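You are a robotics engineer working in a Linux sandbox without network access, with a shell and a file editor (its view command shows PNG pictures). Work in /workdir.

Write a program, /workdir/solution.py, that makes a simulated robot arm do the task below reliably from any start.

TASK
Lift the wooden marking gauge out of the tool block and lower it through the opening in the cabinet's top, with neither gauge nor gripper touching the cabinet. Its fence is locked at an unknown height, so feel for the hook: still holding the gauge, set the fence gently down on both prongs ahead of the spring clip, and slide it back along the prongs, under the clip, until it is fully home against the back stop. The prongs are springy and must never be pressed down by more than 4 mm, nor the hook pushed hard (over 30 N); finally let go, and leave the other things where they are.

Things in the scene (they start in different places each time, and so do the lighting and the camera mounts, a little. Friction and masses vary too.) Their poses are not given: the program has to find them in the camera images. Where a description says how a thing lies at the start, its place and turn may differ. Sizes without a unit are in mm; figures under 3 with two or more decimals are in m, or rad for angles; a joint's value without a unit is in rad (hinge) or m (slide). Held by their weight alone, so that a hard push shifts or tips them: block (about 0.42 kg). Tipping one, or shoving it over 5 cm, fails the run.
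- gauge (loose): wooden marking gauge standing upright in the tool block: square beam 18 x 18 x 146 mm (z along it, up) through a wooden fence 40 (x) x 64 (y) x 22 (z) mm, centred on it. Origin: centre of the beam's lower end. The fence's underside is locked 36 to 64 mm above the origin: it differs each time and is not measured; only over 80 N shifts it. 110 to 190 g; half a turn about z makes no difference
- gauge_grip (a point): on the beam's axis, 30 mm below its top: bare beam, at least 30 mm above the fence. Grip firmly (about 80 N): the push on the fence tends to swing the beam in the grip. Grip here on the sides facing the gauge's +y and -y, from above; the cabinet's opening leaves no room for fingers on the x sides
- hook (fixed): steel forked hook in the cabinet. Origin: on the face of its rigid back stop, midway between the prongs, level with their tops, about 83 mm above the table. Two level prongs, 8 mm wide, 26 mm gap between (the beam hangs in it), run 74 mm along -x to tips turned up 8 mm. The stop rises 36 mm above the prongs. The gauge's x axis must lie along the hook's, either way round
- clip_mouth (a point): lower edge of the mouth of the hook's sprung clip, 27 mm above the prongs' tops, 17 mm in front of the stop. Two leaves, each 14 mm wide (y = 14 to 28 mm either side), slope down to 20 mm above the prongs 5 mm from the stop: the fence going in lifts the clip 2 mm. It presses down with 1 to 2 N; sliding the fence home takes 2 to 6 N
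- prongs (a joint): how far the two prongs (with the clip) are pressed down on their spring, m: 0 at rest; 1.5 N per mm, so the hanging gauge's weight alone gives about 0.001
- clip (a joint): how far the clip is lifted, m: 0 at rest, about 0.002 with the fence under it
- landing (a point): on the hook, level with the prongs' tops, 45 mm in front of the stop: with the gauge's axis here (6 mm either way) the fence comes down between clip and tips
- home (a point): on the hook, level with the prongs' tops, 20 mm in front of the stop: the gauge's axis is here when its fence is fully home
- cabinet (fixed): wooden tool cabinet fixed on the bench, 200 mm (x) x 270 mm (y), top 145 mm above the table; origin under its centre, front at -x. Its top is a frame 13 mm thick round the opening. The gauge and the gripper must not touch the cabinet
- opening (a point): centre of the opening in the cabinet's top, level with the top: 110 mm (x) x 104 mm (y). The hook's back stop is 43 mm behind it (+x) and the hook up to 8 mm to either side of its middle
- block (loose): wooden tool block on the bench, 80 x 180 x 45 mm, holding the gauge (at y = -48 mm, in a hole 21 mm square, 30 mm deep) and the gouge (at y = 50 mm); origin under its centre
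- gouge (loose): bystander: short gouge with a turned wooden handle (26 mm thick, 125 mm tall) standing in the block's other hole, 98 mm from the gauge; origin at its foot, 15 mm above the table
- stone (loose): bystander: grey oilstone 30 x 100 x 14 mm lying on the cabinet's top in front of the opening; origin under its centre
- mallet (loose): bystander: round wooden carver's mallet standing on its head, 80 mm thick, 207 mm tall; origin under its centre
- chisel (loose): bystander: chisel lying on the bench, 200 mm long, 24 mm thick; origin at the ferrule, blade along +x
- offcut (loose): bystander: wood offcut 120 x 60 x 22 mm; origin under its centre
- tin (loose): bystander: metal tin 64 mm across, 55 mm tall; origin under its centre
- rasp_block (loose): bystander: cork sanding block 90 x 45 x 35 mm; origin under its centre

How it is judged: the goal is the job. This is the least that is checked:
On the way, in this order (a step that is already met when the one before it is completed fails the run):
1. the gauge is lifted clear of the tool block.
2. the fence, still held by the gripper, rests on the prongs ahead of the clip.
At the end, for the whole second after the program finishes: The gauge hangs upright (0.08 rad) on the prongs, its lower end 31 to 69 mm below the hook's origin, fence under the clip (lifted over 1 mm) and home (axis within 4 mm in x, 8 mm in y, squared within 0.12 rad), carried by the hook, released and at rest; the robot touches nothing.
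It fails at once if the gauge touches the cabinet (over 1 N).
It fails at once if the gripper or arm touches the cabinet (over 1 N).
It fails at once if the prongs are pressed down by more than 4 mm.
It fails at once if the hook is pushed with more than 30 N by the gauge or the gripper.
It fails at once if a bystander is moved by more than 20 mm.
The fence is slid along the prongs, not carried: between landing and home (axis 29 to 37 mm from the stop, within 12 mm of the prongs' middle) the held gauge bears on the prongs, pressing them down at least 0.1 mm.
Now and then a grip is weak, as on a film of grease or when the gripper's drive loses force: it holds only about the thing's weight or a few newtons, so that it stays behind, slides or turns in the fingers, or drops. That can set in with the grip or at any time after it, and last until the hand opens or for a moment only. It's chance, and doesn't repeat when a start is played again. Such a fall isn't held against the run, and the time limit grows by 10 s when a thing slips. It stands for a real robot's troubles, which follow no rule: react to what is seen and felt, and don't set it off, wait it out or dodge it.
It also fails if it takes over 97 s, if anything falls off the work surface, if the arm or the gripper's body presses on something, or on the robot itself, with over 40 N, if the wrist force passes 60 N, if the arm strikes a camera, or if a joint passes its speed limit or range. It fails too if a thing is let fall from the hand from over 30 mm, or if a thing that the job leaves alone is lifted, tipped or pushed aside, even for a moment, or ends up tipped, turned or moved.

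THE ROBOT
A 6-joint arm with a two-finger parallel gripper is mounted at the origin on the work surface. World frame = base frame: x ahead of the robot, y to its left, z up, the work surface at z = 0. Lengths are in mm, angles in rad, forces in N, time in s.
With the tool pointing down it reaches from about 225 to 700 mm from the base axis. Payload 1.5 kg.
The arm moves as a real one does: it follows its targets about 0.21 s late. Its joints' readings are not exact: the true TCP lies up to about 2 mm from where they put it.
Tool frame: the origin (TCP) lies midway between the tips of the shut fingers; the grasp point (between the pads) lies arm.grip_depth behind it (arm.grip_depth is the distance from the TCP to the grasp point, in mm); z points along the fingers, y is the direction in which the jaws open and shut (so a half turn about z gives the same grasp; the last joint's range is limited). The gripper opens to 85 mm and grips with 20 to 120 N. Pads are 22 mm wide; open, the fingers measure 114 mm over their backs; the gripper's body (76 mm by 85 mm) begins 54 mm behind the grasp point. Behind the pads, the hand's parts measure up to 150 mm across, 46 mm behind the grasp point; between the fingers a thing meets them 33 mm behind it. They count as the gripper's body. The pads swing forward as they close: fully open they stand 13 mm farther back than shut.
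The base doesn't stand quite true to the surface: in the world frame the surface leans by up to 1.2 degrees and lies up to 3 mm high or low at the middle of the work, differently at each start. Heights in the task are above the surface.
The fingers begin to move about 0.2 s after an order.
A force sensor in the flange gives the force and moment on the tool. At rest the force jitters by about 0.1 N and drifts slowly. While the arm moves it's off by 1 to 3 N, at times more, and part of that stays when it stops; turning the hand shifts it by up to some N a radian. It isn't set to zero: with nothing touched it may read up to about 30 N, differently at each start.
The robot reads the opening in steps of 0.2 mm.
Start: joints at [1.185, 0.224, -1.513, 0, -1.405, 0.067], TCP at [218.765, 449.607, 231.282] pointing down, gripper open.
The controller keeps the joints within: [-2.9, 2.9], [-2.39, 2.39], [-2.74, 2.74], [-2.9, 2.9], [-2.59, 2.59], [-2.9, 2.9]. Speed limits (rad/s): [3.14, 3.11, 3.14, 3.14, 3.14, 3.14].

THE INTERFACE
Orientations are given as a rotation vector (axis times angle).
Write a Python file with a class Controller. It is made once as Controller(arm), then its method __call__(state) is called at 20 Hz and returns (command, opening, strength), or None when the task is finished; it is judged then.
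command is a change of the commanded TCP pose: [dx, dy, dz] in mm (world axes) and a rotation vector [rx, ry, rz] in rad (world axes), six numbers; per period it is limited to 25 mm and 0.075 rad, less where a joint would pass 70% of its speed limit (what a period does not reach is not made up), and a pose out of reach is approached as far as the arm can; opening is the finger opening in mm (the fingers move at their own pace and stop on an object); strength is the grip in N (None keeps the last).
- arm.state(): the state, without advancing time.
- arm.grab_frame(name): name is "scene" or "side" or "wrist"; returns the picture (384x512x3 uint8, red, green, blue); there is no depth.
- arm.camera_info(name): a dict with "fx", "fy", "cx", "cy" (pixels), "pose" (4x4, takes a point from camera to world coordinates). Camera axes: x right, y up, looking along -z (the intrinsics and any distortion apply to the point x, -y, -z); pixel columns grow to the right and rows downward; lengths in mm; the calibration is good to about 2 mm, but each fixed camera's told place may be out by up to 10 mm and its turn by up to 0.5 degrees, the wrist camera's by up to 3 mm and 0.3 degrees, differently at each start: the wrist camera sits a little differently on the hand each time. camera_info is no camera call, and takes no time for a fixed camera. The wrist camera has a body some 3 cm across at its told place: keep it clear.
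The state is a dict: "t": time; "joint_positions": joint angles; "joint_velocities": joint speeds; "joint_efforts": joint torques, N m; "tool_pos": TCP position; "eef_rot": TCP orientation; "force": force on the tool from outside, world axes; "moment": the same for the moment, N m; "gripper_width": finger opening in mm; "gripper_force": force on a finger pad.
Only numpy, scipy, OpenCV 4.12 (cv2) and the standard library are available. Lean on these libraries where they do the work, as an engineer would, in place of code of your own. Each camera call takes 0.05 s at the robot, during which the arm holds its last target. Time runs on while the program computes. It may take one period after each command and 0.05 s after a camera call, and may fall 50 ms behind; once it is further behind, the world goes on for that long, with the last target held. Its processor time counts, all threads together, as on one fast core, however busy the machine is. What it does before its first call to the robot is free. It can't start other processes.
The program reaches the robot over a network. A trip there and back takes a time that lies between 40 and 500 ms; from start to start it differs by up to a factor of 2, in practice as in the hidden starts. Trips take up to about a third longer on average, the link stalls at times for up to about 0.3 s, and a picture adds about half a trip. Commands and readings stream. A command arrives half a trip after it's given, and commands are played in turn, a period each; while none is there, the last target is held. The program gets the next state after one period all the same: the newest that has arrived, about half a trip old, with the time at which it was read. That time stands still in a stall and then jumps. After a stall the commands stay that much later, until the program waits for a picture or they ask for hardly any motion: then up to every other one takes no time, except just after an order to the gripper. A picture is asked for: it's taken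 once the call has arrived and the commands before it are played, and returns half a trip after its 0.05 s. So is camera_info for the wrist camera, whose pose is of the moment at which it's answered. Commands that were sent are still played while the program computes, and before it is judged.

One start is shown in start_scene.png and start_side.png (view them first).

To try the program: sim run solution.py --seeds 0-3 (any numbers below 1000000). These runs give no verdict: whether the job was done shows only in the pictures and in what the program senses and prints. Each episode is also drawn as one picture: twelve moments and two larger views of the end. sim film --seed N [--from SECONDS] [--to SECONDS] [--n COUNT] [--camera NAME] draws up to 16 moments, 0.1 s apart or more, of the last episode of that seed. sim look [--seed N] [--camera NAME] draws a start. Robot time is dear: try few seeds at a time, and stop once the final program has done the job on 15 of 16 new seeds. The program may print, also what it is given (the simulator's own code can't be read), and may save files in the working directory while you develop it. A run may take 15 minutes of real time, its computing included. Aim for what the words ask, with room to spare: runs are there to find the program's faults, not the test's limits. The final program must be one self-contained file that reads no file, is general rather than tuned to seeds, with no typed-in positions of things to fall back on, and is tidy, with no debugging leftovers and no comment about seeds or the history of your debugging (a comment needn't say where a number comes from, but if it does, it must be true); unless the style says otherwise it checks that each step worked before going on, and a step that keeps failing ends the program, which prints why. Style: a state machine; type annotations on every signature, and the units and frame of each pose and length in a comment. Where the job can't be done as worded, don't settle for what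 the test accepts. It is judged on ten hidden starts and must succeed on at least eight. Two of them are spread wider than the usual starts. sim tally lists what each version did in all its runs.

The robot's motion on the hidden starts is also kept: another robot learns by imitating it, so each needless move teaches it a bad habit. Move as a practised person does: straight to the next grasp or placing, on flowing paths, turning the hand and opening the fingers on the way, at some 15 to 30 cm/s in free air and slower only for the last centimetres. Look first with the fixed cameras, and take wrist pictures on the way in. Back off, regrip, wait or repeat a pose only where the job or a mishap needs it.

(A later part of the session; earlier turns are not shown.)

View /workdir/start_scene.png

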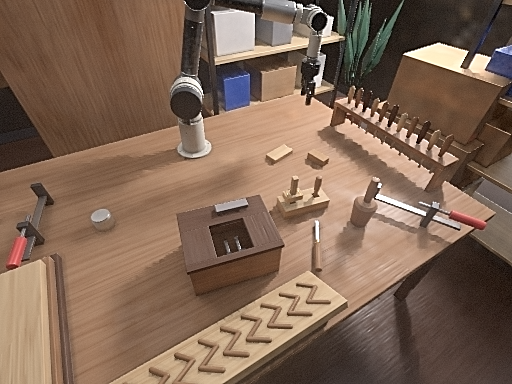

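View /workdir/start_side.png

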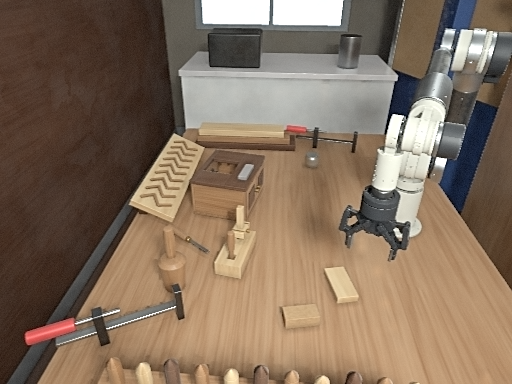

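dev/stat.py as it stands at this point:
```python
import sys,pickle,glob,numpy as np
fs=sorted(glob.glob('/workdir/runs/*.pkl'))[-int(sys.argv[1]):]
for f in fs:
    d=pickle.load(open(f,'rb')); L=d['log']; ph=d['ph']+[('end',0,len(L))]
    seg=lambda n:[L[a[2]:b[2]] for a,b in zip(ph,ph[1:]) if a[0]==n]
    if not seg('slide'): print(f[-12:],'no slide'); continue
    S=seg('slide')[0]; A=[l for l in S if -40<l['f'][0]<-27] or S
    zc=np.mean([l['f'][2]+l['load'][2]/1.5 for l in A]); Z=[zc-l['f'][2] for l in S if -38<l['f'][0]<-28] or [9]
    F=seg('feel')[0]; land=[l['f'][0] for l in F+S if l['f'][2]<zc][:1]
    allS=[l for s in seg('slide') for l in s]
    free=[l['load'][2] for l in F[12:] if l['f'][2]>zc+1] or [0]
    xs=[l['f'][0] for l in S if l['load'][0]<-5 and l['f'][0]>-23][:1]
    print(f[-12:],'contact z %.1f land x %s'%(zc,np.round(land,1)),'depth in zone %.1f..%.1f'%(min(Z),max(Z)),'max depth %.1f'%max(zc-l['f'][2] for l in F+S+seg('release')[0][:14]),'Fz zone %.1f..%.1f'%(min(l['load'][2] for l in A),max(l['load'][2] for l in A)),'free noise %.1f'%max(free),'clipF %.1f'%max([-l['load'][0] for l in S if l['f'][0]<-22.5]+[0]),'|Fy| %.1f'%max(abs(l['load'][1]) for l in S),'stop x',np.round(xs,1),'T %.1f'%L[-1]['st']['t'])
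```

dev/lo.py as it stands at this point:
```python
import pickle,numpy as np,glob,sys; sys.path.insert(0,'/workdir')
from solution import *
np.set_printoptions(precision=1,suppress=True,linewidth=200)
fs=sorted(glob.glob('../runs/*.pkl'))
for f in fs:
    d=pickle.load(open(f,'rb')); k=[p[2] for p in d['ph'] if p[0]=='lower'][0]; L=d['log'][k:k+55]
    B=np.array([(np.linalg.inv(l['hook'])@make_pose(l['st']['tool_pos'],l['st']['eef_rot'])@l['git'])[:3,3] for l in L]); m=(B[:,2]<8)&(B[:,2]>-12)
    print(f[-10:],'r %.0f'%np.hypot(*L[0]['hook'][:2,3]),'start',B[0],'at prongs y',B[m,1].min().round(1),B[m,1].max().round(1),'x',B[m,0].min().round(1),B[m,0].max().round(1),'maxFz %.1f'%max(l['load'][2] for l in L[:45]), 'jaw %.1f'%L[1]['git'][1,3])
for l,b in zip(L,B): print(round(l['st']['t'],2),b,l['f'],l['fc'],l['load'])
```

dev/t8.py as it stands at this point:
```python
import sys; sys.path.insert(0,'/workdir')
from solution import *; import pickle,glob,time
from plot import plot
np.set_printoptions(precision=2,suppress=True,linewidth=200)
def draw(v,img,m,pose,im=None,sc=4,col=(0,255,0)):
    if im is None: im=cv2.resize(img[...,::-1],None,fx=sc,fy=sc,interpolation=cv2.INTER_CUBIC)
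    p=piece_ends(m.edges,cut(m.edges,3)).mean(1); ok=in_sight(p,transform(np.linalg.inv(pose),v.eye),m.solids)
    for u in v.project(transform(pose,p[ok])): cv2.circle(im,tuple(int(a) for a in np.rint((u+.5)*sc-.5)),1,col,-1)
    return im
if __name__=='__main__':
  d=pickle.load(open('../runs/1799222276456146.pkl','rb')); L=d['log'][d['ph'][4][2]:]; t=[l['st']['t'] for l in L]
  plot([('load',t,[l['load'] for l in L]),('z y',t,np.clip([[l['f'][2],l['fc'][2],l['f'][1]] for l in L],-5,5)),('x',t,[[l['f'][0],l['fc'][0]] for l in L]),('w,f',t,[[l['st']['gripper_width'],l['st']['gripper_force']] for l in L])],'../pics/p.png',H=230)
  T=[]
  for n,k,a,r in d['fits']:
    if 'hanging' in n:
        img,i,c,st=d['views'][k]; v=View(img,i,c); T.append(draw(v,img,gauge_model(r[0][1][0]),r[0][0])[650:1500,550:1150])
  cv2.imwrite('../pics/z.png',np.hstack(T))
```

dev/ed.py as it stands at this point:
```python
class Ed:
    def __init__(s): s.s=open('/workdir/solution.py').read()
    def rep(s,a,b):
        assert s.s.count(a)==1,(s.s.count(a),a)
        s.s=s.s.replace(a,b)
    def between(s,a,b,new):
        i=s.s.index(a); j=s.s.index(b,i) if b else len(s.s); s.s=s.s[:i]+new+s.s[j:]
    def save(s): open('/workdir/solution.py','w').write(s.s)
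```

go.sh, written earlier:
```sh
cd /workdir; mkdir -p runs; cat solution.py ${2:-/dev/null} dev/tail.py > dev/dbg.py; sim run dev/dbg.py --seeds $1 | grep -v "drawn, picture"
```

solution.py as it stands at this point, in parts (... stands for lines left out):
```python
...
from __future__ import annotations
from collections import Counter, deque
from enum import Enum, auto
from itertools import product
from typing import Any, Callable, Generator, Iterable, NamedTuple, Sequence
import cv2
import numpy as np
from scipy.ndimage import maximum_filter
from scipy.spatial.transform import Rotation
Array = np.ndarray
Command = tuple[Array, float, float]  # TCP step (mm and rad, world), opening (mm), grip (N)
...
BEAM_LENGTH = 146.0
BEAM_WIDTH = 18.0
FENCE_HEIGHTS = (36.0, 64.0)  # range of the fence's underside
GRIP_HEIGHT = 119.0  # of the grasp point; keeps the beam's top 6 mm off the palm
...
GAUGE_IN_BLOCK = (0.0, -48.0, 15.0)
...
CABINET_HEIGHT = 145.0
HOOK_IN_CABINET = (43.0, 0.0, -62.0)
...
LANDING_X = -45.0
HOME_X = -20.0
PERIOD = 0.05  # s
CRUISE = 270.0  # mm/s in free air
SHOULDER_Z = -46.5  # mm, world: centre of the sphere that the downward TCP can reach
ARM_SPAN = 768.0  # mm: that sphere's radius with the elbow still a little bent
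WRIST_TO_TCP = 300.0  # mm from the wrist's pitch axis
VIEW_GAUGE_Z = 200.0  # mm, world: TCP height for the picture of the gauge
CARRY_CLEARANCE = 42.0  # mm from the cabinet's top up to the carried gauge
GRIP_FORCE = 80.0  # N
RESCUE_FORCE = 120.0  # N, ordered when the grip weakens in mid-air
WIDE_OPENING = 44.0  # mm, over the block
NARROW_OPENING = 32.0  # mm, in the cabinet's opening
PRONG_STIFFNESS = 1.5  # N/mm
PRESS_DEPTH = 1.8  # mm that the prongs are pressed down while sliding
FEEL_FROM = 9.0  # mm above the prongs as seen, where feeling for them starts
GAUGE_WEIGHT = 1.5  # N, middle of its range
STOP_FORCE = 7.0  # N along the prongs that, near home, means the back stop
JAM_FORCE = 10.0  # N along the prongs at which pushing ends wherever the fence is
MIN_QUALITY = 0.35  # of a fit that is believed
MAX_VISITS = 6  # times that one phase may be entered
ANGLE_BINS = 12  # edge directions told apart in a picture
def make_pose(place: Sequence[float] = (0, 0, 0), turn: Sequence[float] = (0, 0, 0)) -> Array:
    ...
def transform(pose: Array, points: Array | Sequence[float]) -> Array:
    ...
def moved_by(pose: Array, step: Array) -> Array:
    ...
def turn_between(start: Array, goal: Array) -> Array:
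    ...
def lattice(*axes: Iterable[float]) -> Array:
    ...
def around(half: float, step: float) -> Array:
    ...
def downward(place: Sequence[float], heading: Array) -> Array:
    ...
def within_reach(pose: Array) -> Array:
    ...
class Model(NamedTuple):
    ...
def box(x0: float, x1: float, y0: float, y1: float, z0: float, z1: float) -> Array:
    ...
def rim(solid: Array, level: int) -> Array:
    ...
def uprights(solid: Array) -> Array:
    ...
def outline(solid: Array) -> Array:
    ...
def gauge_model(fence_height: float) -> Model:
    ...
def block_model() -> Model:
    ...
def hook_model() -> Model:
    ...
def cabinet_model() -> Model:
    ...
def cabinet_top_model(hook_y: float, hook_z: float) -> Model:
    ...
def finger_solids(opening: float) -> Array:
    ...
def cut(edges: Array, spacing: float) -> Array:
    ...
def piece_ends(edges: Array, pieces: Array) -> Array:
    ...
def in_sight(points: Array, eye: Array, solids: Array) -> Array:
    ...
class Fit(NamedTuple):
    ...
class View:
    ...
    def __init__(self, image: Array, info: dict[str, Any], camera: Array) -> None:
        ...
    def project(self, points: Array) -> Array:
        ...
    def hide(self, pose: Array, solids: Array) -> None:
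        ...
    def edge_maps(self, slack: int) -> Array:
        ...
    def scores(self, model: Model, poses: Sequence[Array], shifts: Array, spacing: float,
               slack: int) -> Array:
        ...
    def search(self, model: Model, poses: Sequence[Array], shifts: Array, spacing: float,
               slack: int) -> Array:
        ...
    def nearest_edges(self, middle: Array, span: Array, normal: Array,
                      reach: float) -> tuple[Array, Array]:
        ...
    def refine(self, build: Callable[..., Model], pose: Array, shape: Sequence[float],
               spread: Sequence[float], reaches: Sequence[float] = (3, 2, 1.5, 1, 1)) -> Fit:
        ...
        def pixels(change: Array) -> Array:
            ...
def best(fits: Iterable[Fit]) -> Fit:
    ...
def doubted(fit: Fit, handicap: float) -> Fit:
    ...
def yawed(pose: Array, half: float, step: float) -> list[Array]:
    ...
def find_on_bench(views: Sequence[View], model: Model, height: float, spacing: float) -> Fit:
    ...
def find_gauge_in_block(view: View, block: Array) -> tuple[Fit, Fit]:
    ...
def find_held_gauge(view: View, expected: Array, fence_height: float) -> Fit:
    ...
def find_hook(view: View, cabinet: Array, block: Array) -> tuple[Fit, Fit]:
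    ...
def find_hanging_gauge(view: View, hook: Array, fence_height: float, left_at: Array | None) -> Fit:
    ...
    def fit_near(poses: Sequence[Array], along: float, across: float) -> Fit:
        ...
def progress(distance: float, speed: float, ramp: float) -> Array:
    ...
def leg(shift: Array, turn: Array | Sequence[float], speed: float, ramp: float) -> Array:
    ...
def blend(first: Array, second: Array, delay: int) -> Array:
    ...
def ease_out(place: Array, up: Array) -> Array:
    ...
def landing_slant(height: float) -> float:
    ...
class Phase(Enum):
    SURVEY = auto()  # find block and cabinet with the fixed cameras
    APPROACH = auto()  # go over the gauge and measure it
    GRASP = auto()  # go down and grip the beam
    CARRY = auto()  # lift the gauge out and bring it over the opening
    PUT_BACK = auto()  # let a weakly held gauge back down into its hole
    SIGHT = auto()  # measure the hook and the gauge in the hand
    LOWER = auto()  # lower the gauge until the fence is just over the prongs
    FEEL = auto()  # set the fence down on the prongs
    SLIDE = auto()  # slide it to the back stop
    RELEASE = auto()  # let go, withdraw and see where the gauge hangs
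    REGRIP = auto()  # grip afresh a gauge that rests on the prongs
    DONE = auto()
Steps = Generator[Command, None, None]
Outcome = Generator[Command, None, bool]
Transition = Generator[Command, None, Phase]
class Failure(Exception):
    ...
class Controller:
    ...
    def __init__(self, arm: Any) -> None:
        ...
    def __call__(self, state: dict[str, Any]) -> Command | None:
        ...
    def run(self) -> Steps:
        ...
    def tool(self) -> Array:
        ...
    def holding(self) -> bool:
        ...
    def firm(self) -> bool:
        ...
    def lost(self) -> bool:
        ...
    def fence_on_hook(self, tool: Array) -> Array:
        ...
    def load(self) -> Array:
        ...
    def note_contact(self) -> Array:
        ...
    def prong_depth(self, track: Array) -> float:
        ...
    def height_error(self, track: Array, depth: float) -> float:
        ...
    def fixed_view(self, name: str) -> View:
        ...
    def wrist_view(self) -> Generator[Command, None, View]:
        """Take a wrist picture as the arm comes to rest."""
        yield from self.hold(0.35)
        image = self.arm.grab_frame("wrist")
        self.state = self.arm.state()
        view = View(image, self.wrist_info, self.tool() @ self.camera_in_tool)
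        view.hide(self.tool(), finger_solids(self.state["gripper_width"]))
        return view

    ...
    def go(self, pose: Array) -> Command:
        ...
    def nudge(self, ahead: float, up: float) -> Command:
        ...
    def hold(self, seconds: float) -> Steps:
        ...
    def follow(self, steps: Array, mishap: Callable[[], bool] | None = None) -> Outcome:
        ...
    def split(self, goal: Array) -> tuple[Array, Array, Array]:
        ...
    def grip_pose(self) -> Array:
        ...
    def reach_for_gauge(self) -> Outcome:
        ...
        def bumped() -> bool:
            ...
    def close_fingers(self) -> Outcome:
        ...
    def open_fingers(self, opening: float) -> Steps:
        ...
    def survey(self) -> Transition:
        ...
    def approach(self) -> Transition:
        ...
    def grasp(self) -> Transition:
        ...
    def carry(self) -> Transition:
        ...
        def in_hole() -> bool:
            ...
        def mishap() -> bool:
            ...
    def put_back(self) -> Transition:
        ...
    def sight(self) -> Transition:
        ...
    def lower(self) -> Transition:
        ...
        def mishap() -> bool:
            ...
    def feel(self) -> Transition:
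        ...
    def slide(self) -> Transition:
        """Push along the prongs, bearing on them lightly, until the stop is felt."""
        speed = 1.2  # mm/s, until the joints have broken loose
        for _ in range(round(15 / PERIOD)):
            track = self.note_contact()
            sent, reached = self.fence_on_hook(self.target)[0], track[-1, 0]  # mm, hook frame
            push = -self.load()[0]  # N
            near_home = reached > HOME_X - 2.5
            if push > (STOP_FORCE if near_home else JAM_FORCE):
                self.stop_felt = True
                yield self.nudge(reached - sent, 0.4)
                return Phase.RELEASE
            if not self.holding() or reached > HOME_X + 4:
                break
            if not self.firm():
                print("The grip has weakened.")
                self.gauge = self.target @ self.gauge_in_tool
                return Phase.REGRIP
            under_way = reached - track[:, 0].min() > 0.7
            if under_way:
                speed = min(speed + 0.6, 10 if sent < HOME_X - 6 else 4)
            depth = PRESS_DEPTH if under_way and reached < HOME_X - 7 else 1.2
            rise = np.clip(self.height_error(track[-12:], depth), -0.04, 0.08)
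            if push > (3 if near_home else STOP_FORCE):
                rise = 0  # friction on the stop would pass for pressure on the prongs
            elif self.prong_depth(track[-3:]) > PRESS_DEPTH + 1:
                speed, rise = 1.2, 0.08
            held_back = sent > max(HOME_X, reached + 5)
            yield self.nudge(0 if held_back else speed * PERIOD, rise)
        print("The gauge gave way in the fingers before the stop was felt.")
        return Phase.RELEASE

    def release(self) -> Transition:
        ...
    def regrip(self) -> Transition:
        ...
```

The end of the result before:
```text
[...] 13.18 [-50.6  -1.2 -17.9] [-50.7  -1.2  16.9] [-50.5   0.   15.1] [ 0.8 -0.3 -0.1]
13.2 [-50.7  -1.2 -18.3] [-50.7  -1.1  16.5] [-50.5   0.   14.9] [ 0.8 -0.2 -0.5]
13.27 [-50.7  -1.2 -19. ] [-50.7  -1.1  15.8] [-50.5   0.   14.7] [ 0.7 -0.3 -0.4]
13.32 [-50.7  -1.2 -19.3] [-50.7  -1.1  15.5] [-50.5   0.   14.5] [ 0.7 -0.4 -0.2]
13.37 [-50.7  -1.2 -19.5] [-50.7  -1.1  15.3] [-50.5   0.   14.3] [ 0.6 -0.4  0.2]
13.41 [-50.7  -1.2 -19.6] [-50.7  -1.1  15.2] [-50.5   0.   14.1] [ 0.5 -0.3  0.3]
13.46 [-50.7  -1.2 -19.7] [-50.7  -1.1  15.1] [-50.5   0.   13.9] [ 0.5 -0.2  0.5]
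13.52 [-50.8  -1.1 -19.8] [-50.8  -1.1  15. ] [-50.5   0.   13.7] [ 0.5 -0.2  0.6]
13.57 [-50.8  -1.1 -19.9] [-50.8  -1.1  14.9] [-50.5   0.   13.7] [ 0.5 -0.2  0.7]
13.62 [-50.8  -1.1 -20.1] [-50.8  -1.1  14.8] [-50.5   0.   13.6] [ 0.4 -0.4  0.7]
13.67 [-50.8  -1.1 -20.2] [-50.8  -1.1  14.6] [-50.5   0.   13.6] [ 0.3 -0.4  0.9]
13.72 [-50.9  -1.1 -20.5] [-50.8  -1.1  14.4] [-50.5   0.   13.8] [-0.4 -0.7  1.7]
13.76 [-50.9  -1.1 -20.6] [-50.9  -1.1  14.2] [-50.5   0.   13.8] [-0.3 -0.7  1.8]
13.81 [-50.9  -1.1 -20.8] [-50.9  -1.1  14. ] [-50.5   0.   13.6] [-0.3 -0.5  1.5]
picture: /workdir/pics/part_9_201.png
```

```bash
cd /workdir/dev; python3 stat.py 1; python3 - <<'E'
import cv2,numpy as np
a=cv2.imread('../pics/hit201.png'); b=cv2.imread('../pics/part_9_201.png')
cell=lambda im,k:cv2.resize(im[k//4*225+40:k//4*225+210,k%4*300+60:k%4*300+190],None,fx=4,fy=4,interpolation=cv2.INTER_CUBIC)
cv2.imwrite('../pics/z.png',np.vstack([np.hstack([cell(a,k) for k in(3,6,7,8)]),np.hstack([cell(b,k) for k in(1,8,9,12)])]))
E
```

View /workdir/pics/z.png

```text
82177420.pkl contact z 1.2 land x [-44.8] depth in zone 2.1..2.3 max depth 3.7 Fz zone 2.7..3.7 free noise 1.8 clipF 3.4 |Fy| 1.5 stop x [-18.2] T 27.7
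```

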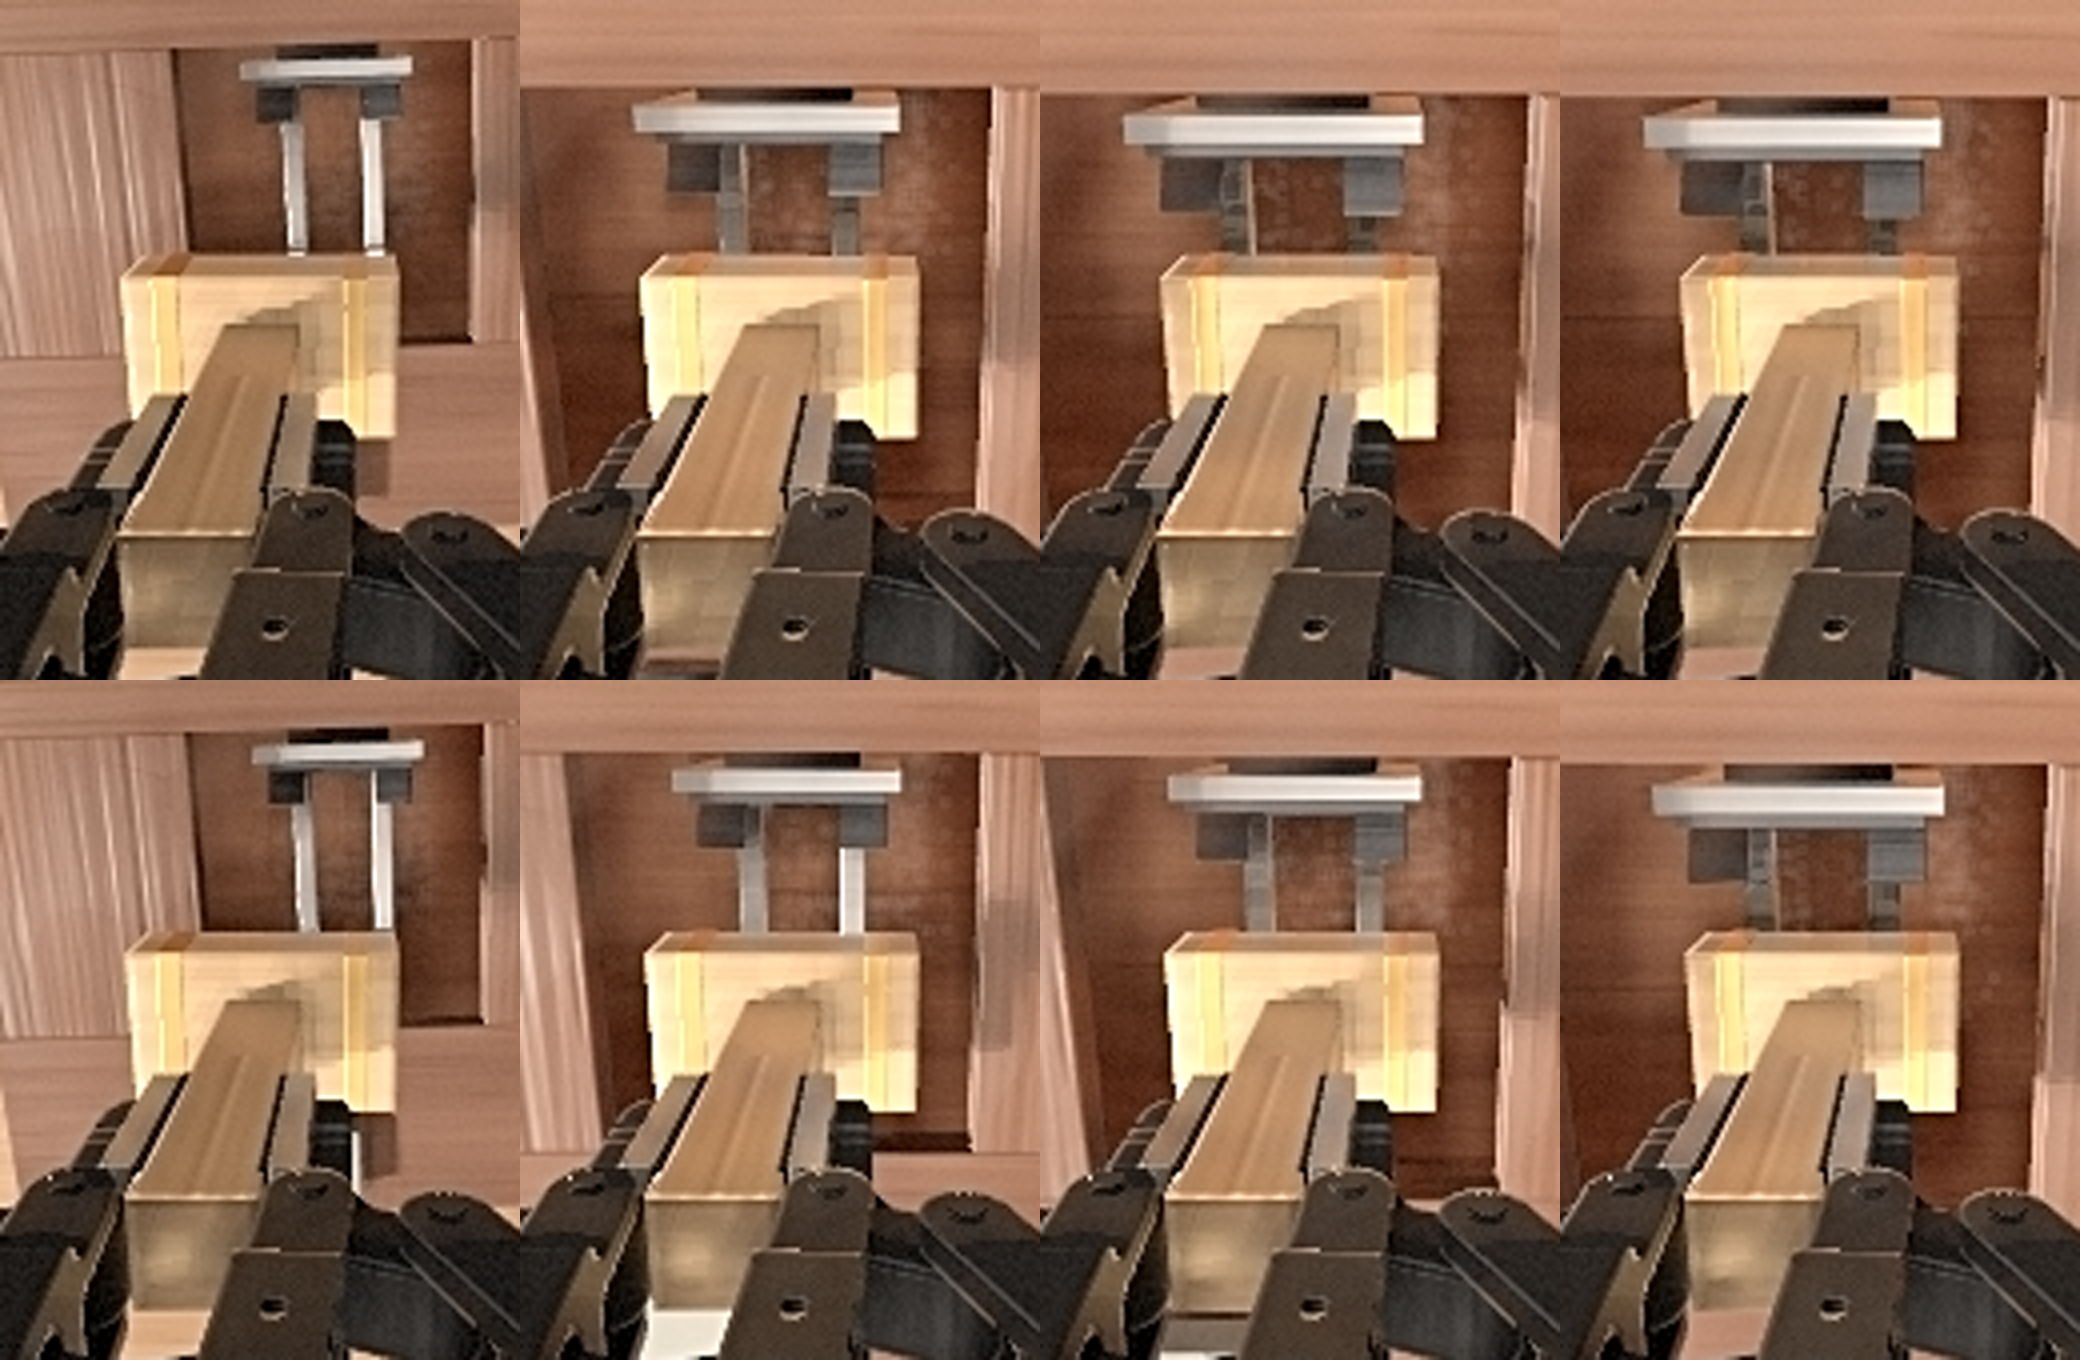

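```bash
cd /workdir/dev; bash go.sh 201-201 | grep -vE "on_bench"; python3 lo.py | tail -56 | awk 'NR==1||NR>22'; cat > rel.py <<'E'
from t8 import *
np.set_printoptions(precision=1)
for f in sorted(glob.glob('../runs/*'))[2:]:
    d=pickle.load(open(f,'rb')); k=[p[2] for p in d['ph'] if p[0]=='release'][-1]; l=d['log'][k]; n,kv,a,r=[x for x in d['fits'] if 'hanging' in x[0]][-1]
    img,i,c,st=d['views'][kv]; v=View(img,i,c); hk=v.refine(lambda:Model(hook_model().edges[[0,1,2,3,6,7,8,12,13,14]],np.empty((0,2,3))),l['hook'],[],(2,2,2,.001,.001,.003),(3,2,1.5,1,1))
    g=find_hanging_gauge(v,l['hook'],l['h'],make_pose(l['st']['tool_pos'],l['st']['eef_rot'])@l['git'])
    y=transform(np.linalg.inv(hk.pose)@g.pose,(0,0,l['h']))[1]
    S=[x for x in d['log'][k-70:k] if -33<x['f'][0]<-27]; zc=np.mean([x['f'][2]+x['load'][2]/1.5 for x in S]) if S else np.nan
    held=[x for x in d['log'][k-5:k+20] if x['st']['gripper_force']>0]; nxt=d['log'][k-5+len(held)]
    print(f[-10:],'r %.0f y true %.1f read %.1f'%(np.hypot(*l['hook'][:2,3]),y,l['f'][1]),'depth: at stop %.1f, last held %.1f, first free %.1f'%(zc-l['f'][2],zc-held[-1]['f'][2],zc-nxt['f'][2]),'Fx last',held[-1]['load'][0].round(1))
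E
python3 rel.py
```

```text
seed 201: ran (33.12 s, 1.31 s of it while the program computed)
  peaks (forces smoothed over 0.04 s; joint_speed as a share of its limit): {'wrist_N': 16.29, 'joint_speed': 0.29}
  printed:
    /workdir/runs/1799224190194877.pkl
      gauge_in_block 0.14s [472.9 122.4  -4.4] [ 0.013 -0.005 -0.465] [] q=0.54 | [450.8  79.6   9.8] [ 0.014 -0.002 -0.48 ] [35.] q=0.57 |
      held_gauge 0.12s [ 609.9 -245.1  188.8] [ 0.001 -0.004 -0.   ] [35.1] q=0.60 |
      hook 0.22s [ 625.8 -262.7  134.3] [ 0.004 -0.002  0.03 ] [  0.3 -62. ] q=0.68 | [ 668.9 -260.8   72.5] [ 0.004 -0.002  0.03 ] [] q=0.78 |
    The gauge met something on the way down.
      held_gauge 0.12s [ 604.  -264.   175.3] [0.002 0.001 0.026] [35.1] q=0.62 |
      hook 0.19s [ 627.2 -260.2  136.6] [ 0.004 -0.006  0.027] [  0.4 -62. ] q=0.66 | [ 670.6 -258.3   74.8] [ 0.004 -0.006  0.027] [] q=0.69 |
      hanging_gauge 0.11s [ 651.4 -259.4   42.3] [ 0.013 -0.     0.029] [35.7] q=0.56 |
    Done: the gauge hangs at home on the hook.
    survey@0.0 approach@1.1 grasp@4.0 carry@6.6 sight@10.3 lower@11.3 carry@13.1 sight@15.4 lower@16.5 feel@18.2 slide@24.8 release@29.5
1 run
194877.pkl r 718 start [-60.2  34.  120.4] at prongs y -1.4 -1.1 x -50.6 -49.7 maxFz 13.7 jaw 0.1
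12.38 [-50.5  -0.4  79.5] [-50.3  -0.4 114.6] [-49.9   0.   59.4] [1.  0.2 0.9]
12.43 [-50.9  -0.3  72. ] [-50.6  -0.4 107.1] [-49.9   0.   52.7] [0.8 0.5 0.6]
12.49 [-51.   -0.3  64.1] [-50.7  -0.4  99.2] [-49.9   0.   46.1] [0.5 0.3 0.3]
12.54 [-51.   -0.4  57.7] [-50.7  -0.5  92.8] [-49.9   0.   39.7] [0.3 0.1 0.2]
12.57 [-51.   -0.5  53.4] [-50.7  -0.5  88.5] [-49.9   0.   33.7] [-0.2 -0.1  0.3]
12.64 [-51.   -0.6  44.7] [-50.7  -0.6  79.9] [-49.9   0.   28.2] [-0.2 -0.   0.6]
12.69 [-51.   -0.6  38.1] [-50.7  -0.7  73.3] [-49.9   0.   23.3] [-0.2 -0.1  0.7]
12.73 [-51.   -0.6  32.6] [-50.8  -0.7  67.7] [-49.9   0.   19.2] [ 0.  -0.3  0.2]
12.79 [-51.1  -0.7  25.1] [-50.8  -0.7  60.2] [-49.9   0.   15.8] [ 0.1 -0.5  0. ]
12.85 [-51.   -0.8  18. ] [-50.8  -0.8  53.1] [-49.9   0.   13.3] [-0.  0. -0.]
12.88 [-50.9  -0.9  15.1] [-50.7  -0.9  50.2] [-49.9   0.   11.4] [-0.1  0.1  0.3]
12.94 [-50.6  -1.1   7.5] [-50.5  -1.1  42.7] [-49.9   0.   10.2] [0.3 0.  0.4]
12.99 [-50.5  -1.1   2.4] [-50.4  -1.1  37.5] [-49.9   0.    9.5] [ 0.6 -0.3  0.6]
13.04 [-50.2  -1.1  -2.1] [-50.2  -1.1  33. ] [-49.9   0.    9.2] [ 0.7 -0.1  2.2]
13.09 [-50.   -1.2  -5.7] [-50.1  -1.2  29.4] [-49.9  -0.    9.5] [-0.1  0.5  5.4]
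13.14 [-49.8  -1.3  -8.6] [-49.9  -1.2  26.5] [-49.8  -0.   10. ] [-1.3  1.3 10. ]
13.19 [-49.7  -1.4 -11. ] [-49.8  -1.3  24.1] [-49.8  -0.   10.6] [-2.1  2.3 13.7]
13.25 [-48.8  -1.1 -14.5] [-49.   -1.1  20.7] [-49.6  -0.1  11.2] [-1.1  2.2 10.4]
13.29 [-48.9  -0.9 -17.5] [-49.   -0.8  17.6] [-49.4  -0.2  11.8] [-0.3  2.1  5.7]
13.34 [-49.7  -0.7 -20.7] [-49.8  -0.7  14.5] [-49.2  -0.3  12.4] [0.6 1.  0.4]
13.39 [-50.   -0.6 -22.8] [-50.   -0.6  12.3] [-48.9  -0.4  13. ] [0.3 0.9 0.3]
13.43 [-50.   -0.6 -23.8] [-50.   -0.6  11.3] [-48.5  -0.6  13.6] [0.3 0.4 0.3]
13.49 [-49.9  -0.6 -24.4] [-50.   -0.6  10.7] [-48.2  -0.7  14.2] [0.2 0.4 0.5]
13.54 [-49.9  -0.6 -24.5] [-50.   -0.6  10.6] [-47.8  -0.9  14.8] [0.1 0.1 0.8]
13.6 [-49.9  -0.6 -24.5] [-50.   -0.6  10.6] [-47.5  -1.   15.4] [0.1 0.1 0.9]
13.63 [-49.9  -0.6 -24.5] [-50.   -0.6  10.6] [-47.3  -1.1  15.9] [0.1 0.  1. ]
13.7 [-49.9  -0.6 -24.5] [-50.   -0.6  10.6] [-47.2  -1.2  16.5] [ 0.1 -0.   1. ]
13.73 [-49.9  -0.6 -24.5] [-50.   -0.6  10.6] [-47.2  -1.2  17.1] [ 0.1 -0.1  1.1]
13.78 [-49.9  -0.6 -24.5] [-50.   -0.6  10.6] [-47.3  -1.1  17.7] [ 0.1 -0.1  1. ]
13.84 [-49.9  -0.6 -24.5] [-50.   -0.6  10.6] [-47.6  -1.   18.3] [ 0.1 -0.   1.1]
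13.89 [-49.9  -0.6 -24.5] [-50.   -0.6  10.6] [-47.9  -0.8  18.9] [ 0.1 -0.1  1.1]
13.95 [-49.6  -0.7 -24.2] [-49.6  -0.7  11. ] [-48.3  -0.6  19.5] [-0.1  0.3  0.8]
13.99 [-49.   -0.8 -23.6] [-49.1  -0.8  11.5] [-48.8  -0.4  20.1] [-0.2  1.4  0.6]
14.04 [-48.3  -1.  -22.9] [-48.4  -1.   12.2] [-49.2  -0.2  20.7] [-0.4  3.1  0. ]
441923.pkl r 650 y true 0.1 read 0.3 depth: at stop 1.6, last held 1.8, first free 1.7 Fx last -10.6
456146.pkl r 519 y true -1.3 read 0.5 depth: at stop 1.9, last held 2.0, first free 0.6 Fx last 0.9
596597.pkl r 511 y true -1.3 read -0.1 depth: at stop 1.5, last held 1.8, first free 1.6 Fx last -9.9
622955.pkl r 661 y true -2.2 read 0.0 depth: at stop 1.7, last held 2.3, first free 2.5 Fx last -6.3
201373.pkl r 522 y true -0.7 read -0.1 depth: at stop 1.4, last held 1.7, first free 1.5 Fx last -10.6
486793.pkl r 609 y true -2.2 read -0.0 depth: at stop 1.5, last held 1.6, first free 1.5 Fx last -10.9
586259.pkl r 542 y true -0.3 read 0.0 depth: at stop 1.6, last held 1.8, first free 1.8 Fx last -10.3
625774.pkl r 707 y true -1.1 read 0.0 depth: at stop 2.1, last held 2.7, first free 3.3 Fx last -8.2
963121.pkl r 713 y true -0.8 read -0.2 depth: at stop 1.7, last held 2.1, first free 2.4 Fx last -8.6
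048363.pkl r 579 y true 0.1 read 0.2 depth: at stop 1.4, last held 1.6, first free 1.6 Fx last -6.9
840570.pkl r 606 y true -0.5 read -0.1 depth: at stop 1.6, last held 1.8, first free 1.7 Fx last -11.0
034830.pkl r 650 y true -0.7 read -0.0 depth: at stop 1.7, last held 2.5, first free 2.6 Fx last -10.8
798802.pkl r 613 y true -0.1 read -0.0 depth: at stop 2.0, last held 2.2, first free 2.2 Fx last -9.9
421788.pkl r 713 y true -0.6 read -0.3 depth: at stop 2.0, last held 2.7, first free 3.0 Fx last -7.0
639841.pkl r 579 y true 0.2 read 0.1 depth: at stop 1.5, last held 1.7, first free 1.7 Fx last -9.7
666781.pkl r 606 y true -0.5 read 0.0 depth: at stop 1.6, last held 1.7, first free 1.6 Fx last -10.9
505189.pkl r 650 y true -4.2 read -2.8 depth: at stop 1.8, last held 2.1, first free 2.3 Fx last -12.1
650079.pkl r 650 y true -1.9 read -0.4 depth: at stop 1.4, last held 1.8, first free 1.9 Fx last -8.1
292551.pkl r 672 y true -1.1 read 0.3 depth: at stop 2.3, last held 2.5, first free 2.9 Fx last -10.7
110739.pkl r 579 y true -0.5 read 0.2 depth: at stop 1.3, last held 1.5, first free 1.4 Fx last -9.6
353883.pkl r 570 y true -0.8 read -0.1 depth: at stop 1.8, last held 2.0, first free 1.9 Fx last -11.0
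113386.pkl r 579 y true -0.4 read 0.1 depth: at stop 1.4, last held 1.7, first free 1.6 Fx last -9.8
099511.pkl r 650 y true -0.5 read 0.1 depth: at stop 1.5, last held 1.6, first free 1.5 Fx last -10.3
167677.pkl r 579 y true -0.4 read 0.1 depth: at stop 1.5, last held 1.8, first free 1.8 Fx last -6.8
703541.pkl r 660 y true 0.2 read -0.1 depth: at stop 1.4, last held 1.5, first free 1.5 Fx last -9.8
177420.pkl r 718 y true 0.8 read -0.4 depth: at stop 2.1, last held 3.1, first free 3.4 Fx last -8.0
194877.pkl r 719 y true -1.4 read 0.0 depth: at stop 1.2, last held 1.6, first free 2.3 Fx last -8.4
```

```bash
cd /workdir/dev; python3 - <<'E'
import pickle,numpy as np,glob
np.set_printoptions(precision=1,suppress=True,linewidth=220)
for f in sorted(glob.glob('../runs/*'))[-7:]:
    d=pickle.load(open(f,'rb')); k=[p[2] for p in d['ph'] if p[0]=='lower'][0]; L=d['log'][k-8:k+7]; T=d['log'][k-1]['target'][:3,3]
    print(f[-10:],' '.join('%.2f:%.1f'%(l['st']['t'],(l['st']['tool_pos']-T)[1]) for l in L))
    k=[p[2] for p in d['ph'] if p[0]=='feel'][0]; L=d['log'][k-1:k+1]
d=pickle.load(open(sorted(glob.glob('../d1/*'))[1],'rb'))
E
```

```text
353883.pkl 9.37:50.5 9.43:37.2 9.47:27.2 9.52:20.2 9.57:12.6 9.63:7.6 9.68:5.2 9.72:3.6 9.77:2.4 10.45:0.3 10.48:0.3 10.55:0.3 10.60:0.3 10.65:0.3 10.70:0.3
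113386.pkl 10.98:60.6 11.04:46.4 11.09:35.3 11.13:27.2 11.19:17.7 11.24:11.6 11.28:7.9 11.34:4.7 11.37:3.7 12.11:0.3 12.15:0.3 12.21:0.3 12.25:0.3 12.31:0.3 12.36:0.3
099511.pkl 10.88:83.9 10.93:71.2 10.97:60.9 11.03:47.3 11.06:40.1 11.08:35.1 11.16:22.5 11.22:14.4 11.28:10.3 12.10:0.3 12.14:0.3 12.19:0.3 12.25:0.3 12.30:0.3 12.32:0.3
167677.pkl 10.67:60.6 10.70:52.3 10.77:37.0 10.81:28.6 10.88:17.6 10.92:12.4 10.97:7.3 11.03:4.6 11.07:3.0 11.78:0.3 11.85:0.3 11.90:0.3 11.95:0.3 11.99:0.3 12.05:0.3
703541.pkl 10.11:55.3 10.14:47.6 10.22:32.0 10.27:23.5 10.32:16.7 10.37:11.5 10.42:7.6 10.47:4.8 10.53:3.4 11.20:0.3 11.27:0.3 11.32:0.3 11.37:0.3 11.41:0.3 11.47:0.2
177420.pkl 10.05:94.0 10.09:83.9 10.14:72.0 10.20:58.4 10.25:47.5 10.29:39.1 10.34:30.3 10.39:23.0 10.43:18.1 11.15:0.5 11.22:0.4 11.27:0.4 11.32:0.3 11.36:0.3 11.41:0.3
194877.pkl 10.23:98.0 10.28:85.9 10.32:75.9 10.38:64.1 10.43:51.0 10.46:45.7 10.53:33.0 10.58:24.1 10.63:18.1 11.40:0.5 11.43:0.4 11.47:0.4 11.54:0.3 11.60:0.3 11.63:0.3
```

```bash
cd /workdir/dev; python3 - <<'E'
from ed import Ed
e=Ed()
e.rep('''        """Take a wrist picture as the arm comes to rest."""
        yield from self.hold(0.35)
''','''        """Take a wrist picture once the arm is read to be at rest, so that its pose is known."""
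        for _ in range(round(2.5 / PERIOD)):
            yield self.go(self.target)
            if (np.linalg.norm(self.state["tool_pos"] - self.target[:3, 3]) < 5
                    and np.abs(self.state["joint_velocities"]).max() < 0.02):
                break
''')
e.rep("rise = 0  # friction on the stop would pass for pressure on the prongs","rise = 0.04  # against the stop the arm sags, and friction hides the prongs' force")
e.save()
E
bash go.sh 201-201 | grep -vE "on_bench|printed"; bash go.sh 8-10 | grep -E "seed|survey|grip|Done|Stop|home|met"; python3 lo.py | grep pkl | tail -4; python3 rel.py | tail -4; python3 stat.py 4
```

```text
seed 201: ran (34.53 s, 0.97 s of it while the program computed)
  peaks (forces smoothed over 0.04 s; joint_speed as a share of its limit): {'wrist_N': 10.52, 'joint_speed': 0.28}
    /workdir/runs/1799224271423246.pkl
      gauge_in_block 0.15s [472.5 122.5  -4.3] [ 0.013 -0.005 -0.464] [] q=0.55 | [450.4  79.8  10. ] [ 0.014 -0.001 -0.479] [34.9] q=0.56 |
    The grip is weak.
    The grip is weak.
      held_gauge 0.12s [ 610.9 -247.6  187.3] [ 0.001 -0.003 -0.005] [35.] q=0.61 |
      hook 0.20s [ 626.7 -259.9  136.3] [ 0.005 -0.004  0.027] [  0.3 -62.2] q=0.68 | [ 670.  -258.2   74.3] [ 0.005 -0.004  0.027] [] q=0.76 |
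      hanging_gauge 0.11s [ 649.7 -258.    36.8] [ 0.017 -0.     0.031] [35.6] q=0.55 |
    Done: the gauge hangs at home on the hook.
    survey@0.0 approach@1.1 grasp@4.0 carry@6.6 put_back@6.8 grasp@7.9 carry@8.8 put_back@9.7 grasp@11.9 carry@12.8 sight@16.5 lower@17.9 feel@19.7 slide@25.9 release@30.8
1 run
seed 8: ran (25.27 s, 1.09 s of it while the program computed)
    Done: the gauge hangs at home on the hook.
    survey@0.0 approach@1.2 grasp@4.2 carry@6.5 sight@9.9 lower@11.0 feel@12.8 slide@17.0 release@21.4
seed 9: ran (25.7 s, 1.06 s of it while the program computed)
    Done: the gauge hangs at home on the hook.
    survey@0.0 approach@1.4 grasp@4.4 carry@6.7 sight@10.5 lower@11.8 feel@13.7 slide@17.3 release@21.8
seed 10: ran (26.89 s, 1.08 s of it while the program computed)
    The grip is weak.
    Done: the gauge hangs at home on the hook.
    survey@0.0 approach@1.2 grasp@4.0 carry@6.4 put_back@6.6 grasp@7.7 carry@8.5 sight@12.1 lower@13.2 feel@15.3 slide@18.8 release@23.2
423246.pkl r 718 start [-57.9  14.2 114.2] at prongs y -0.9 -0.7 x -50.4 -49.7 maxFz 1.3 jaw 0.0
980907.pkl r 706 start [-56.2   5.  107. ] at prongs y 0.9 1.0 x -50.0 -48.9 maxFz 0.3 jaw 1.5
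102973.pkl r 609 start [-61.3  -4.  106.7] at prongs y 0.2 0.3 x -49.8 -49.7 maxFz 0.6 jaw -0.5
113503.pkl r 713 start [-66.8  26.6 110.2] at prongs y -0.7 -0.7 x -50.7 -49.4 maxFz 0.4 jaw -1.5
423246.pkl r 718 y true -1.0 read -0.1 depth: at stop 1.7, last held 2.1, first free 2.8 Fx last -9.1
980907.pkl r 706 y true -1.1 read 0.0 depth: at stop 1.5, last held 1.9, first free 2.4 Fx last -11.0
102973.pkl r 609 y true -1.3 read -0.0 depth: at stop 1.5, last held 1.6, first free 1.5 Fx last -10.8
113503.pkl r 713 y true -0.4 read -0.0 depth: at stop 1.6, last held 1.7, first free 2.1 Fx last -9.9
71423246.pkl contact z -2.8 land x [-41.9] depth in zone 1.7..2.1 max depth 4.0 Fz zone 1.8..5.5 free noise 0.8 clipF 3.1 |Fy| 1.2 stop x [-20.1] T 32.7
18980907.pkl contact z 3.1 land x [-45.9] depth in zone 1.5..1.9 max depth 2.7 Fz zone 1.7..3.1 free noise 0.7 clipF 3.5 |Fy| 0.8 stop x [-20.1] T 23.8
19102973.pkl contact z -0.3 land x [-43.4] depth in zone 1.6..2.0 max depth 2.1 Fz zone 2.1..3.3 free noise 0.9 clipF 3.5 |Fy| 0.6 stop x [-19.8] T 23.4
19113503.pkl contact z 2.0 land x [-45.1] depth in zone 1.8..1.9 max depth 2.8 Fz zone 2.4..3.4 free noise 1.0 clipF 2.5 |Fy| 0.6 stop x [-19.7] T 25.0
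```

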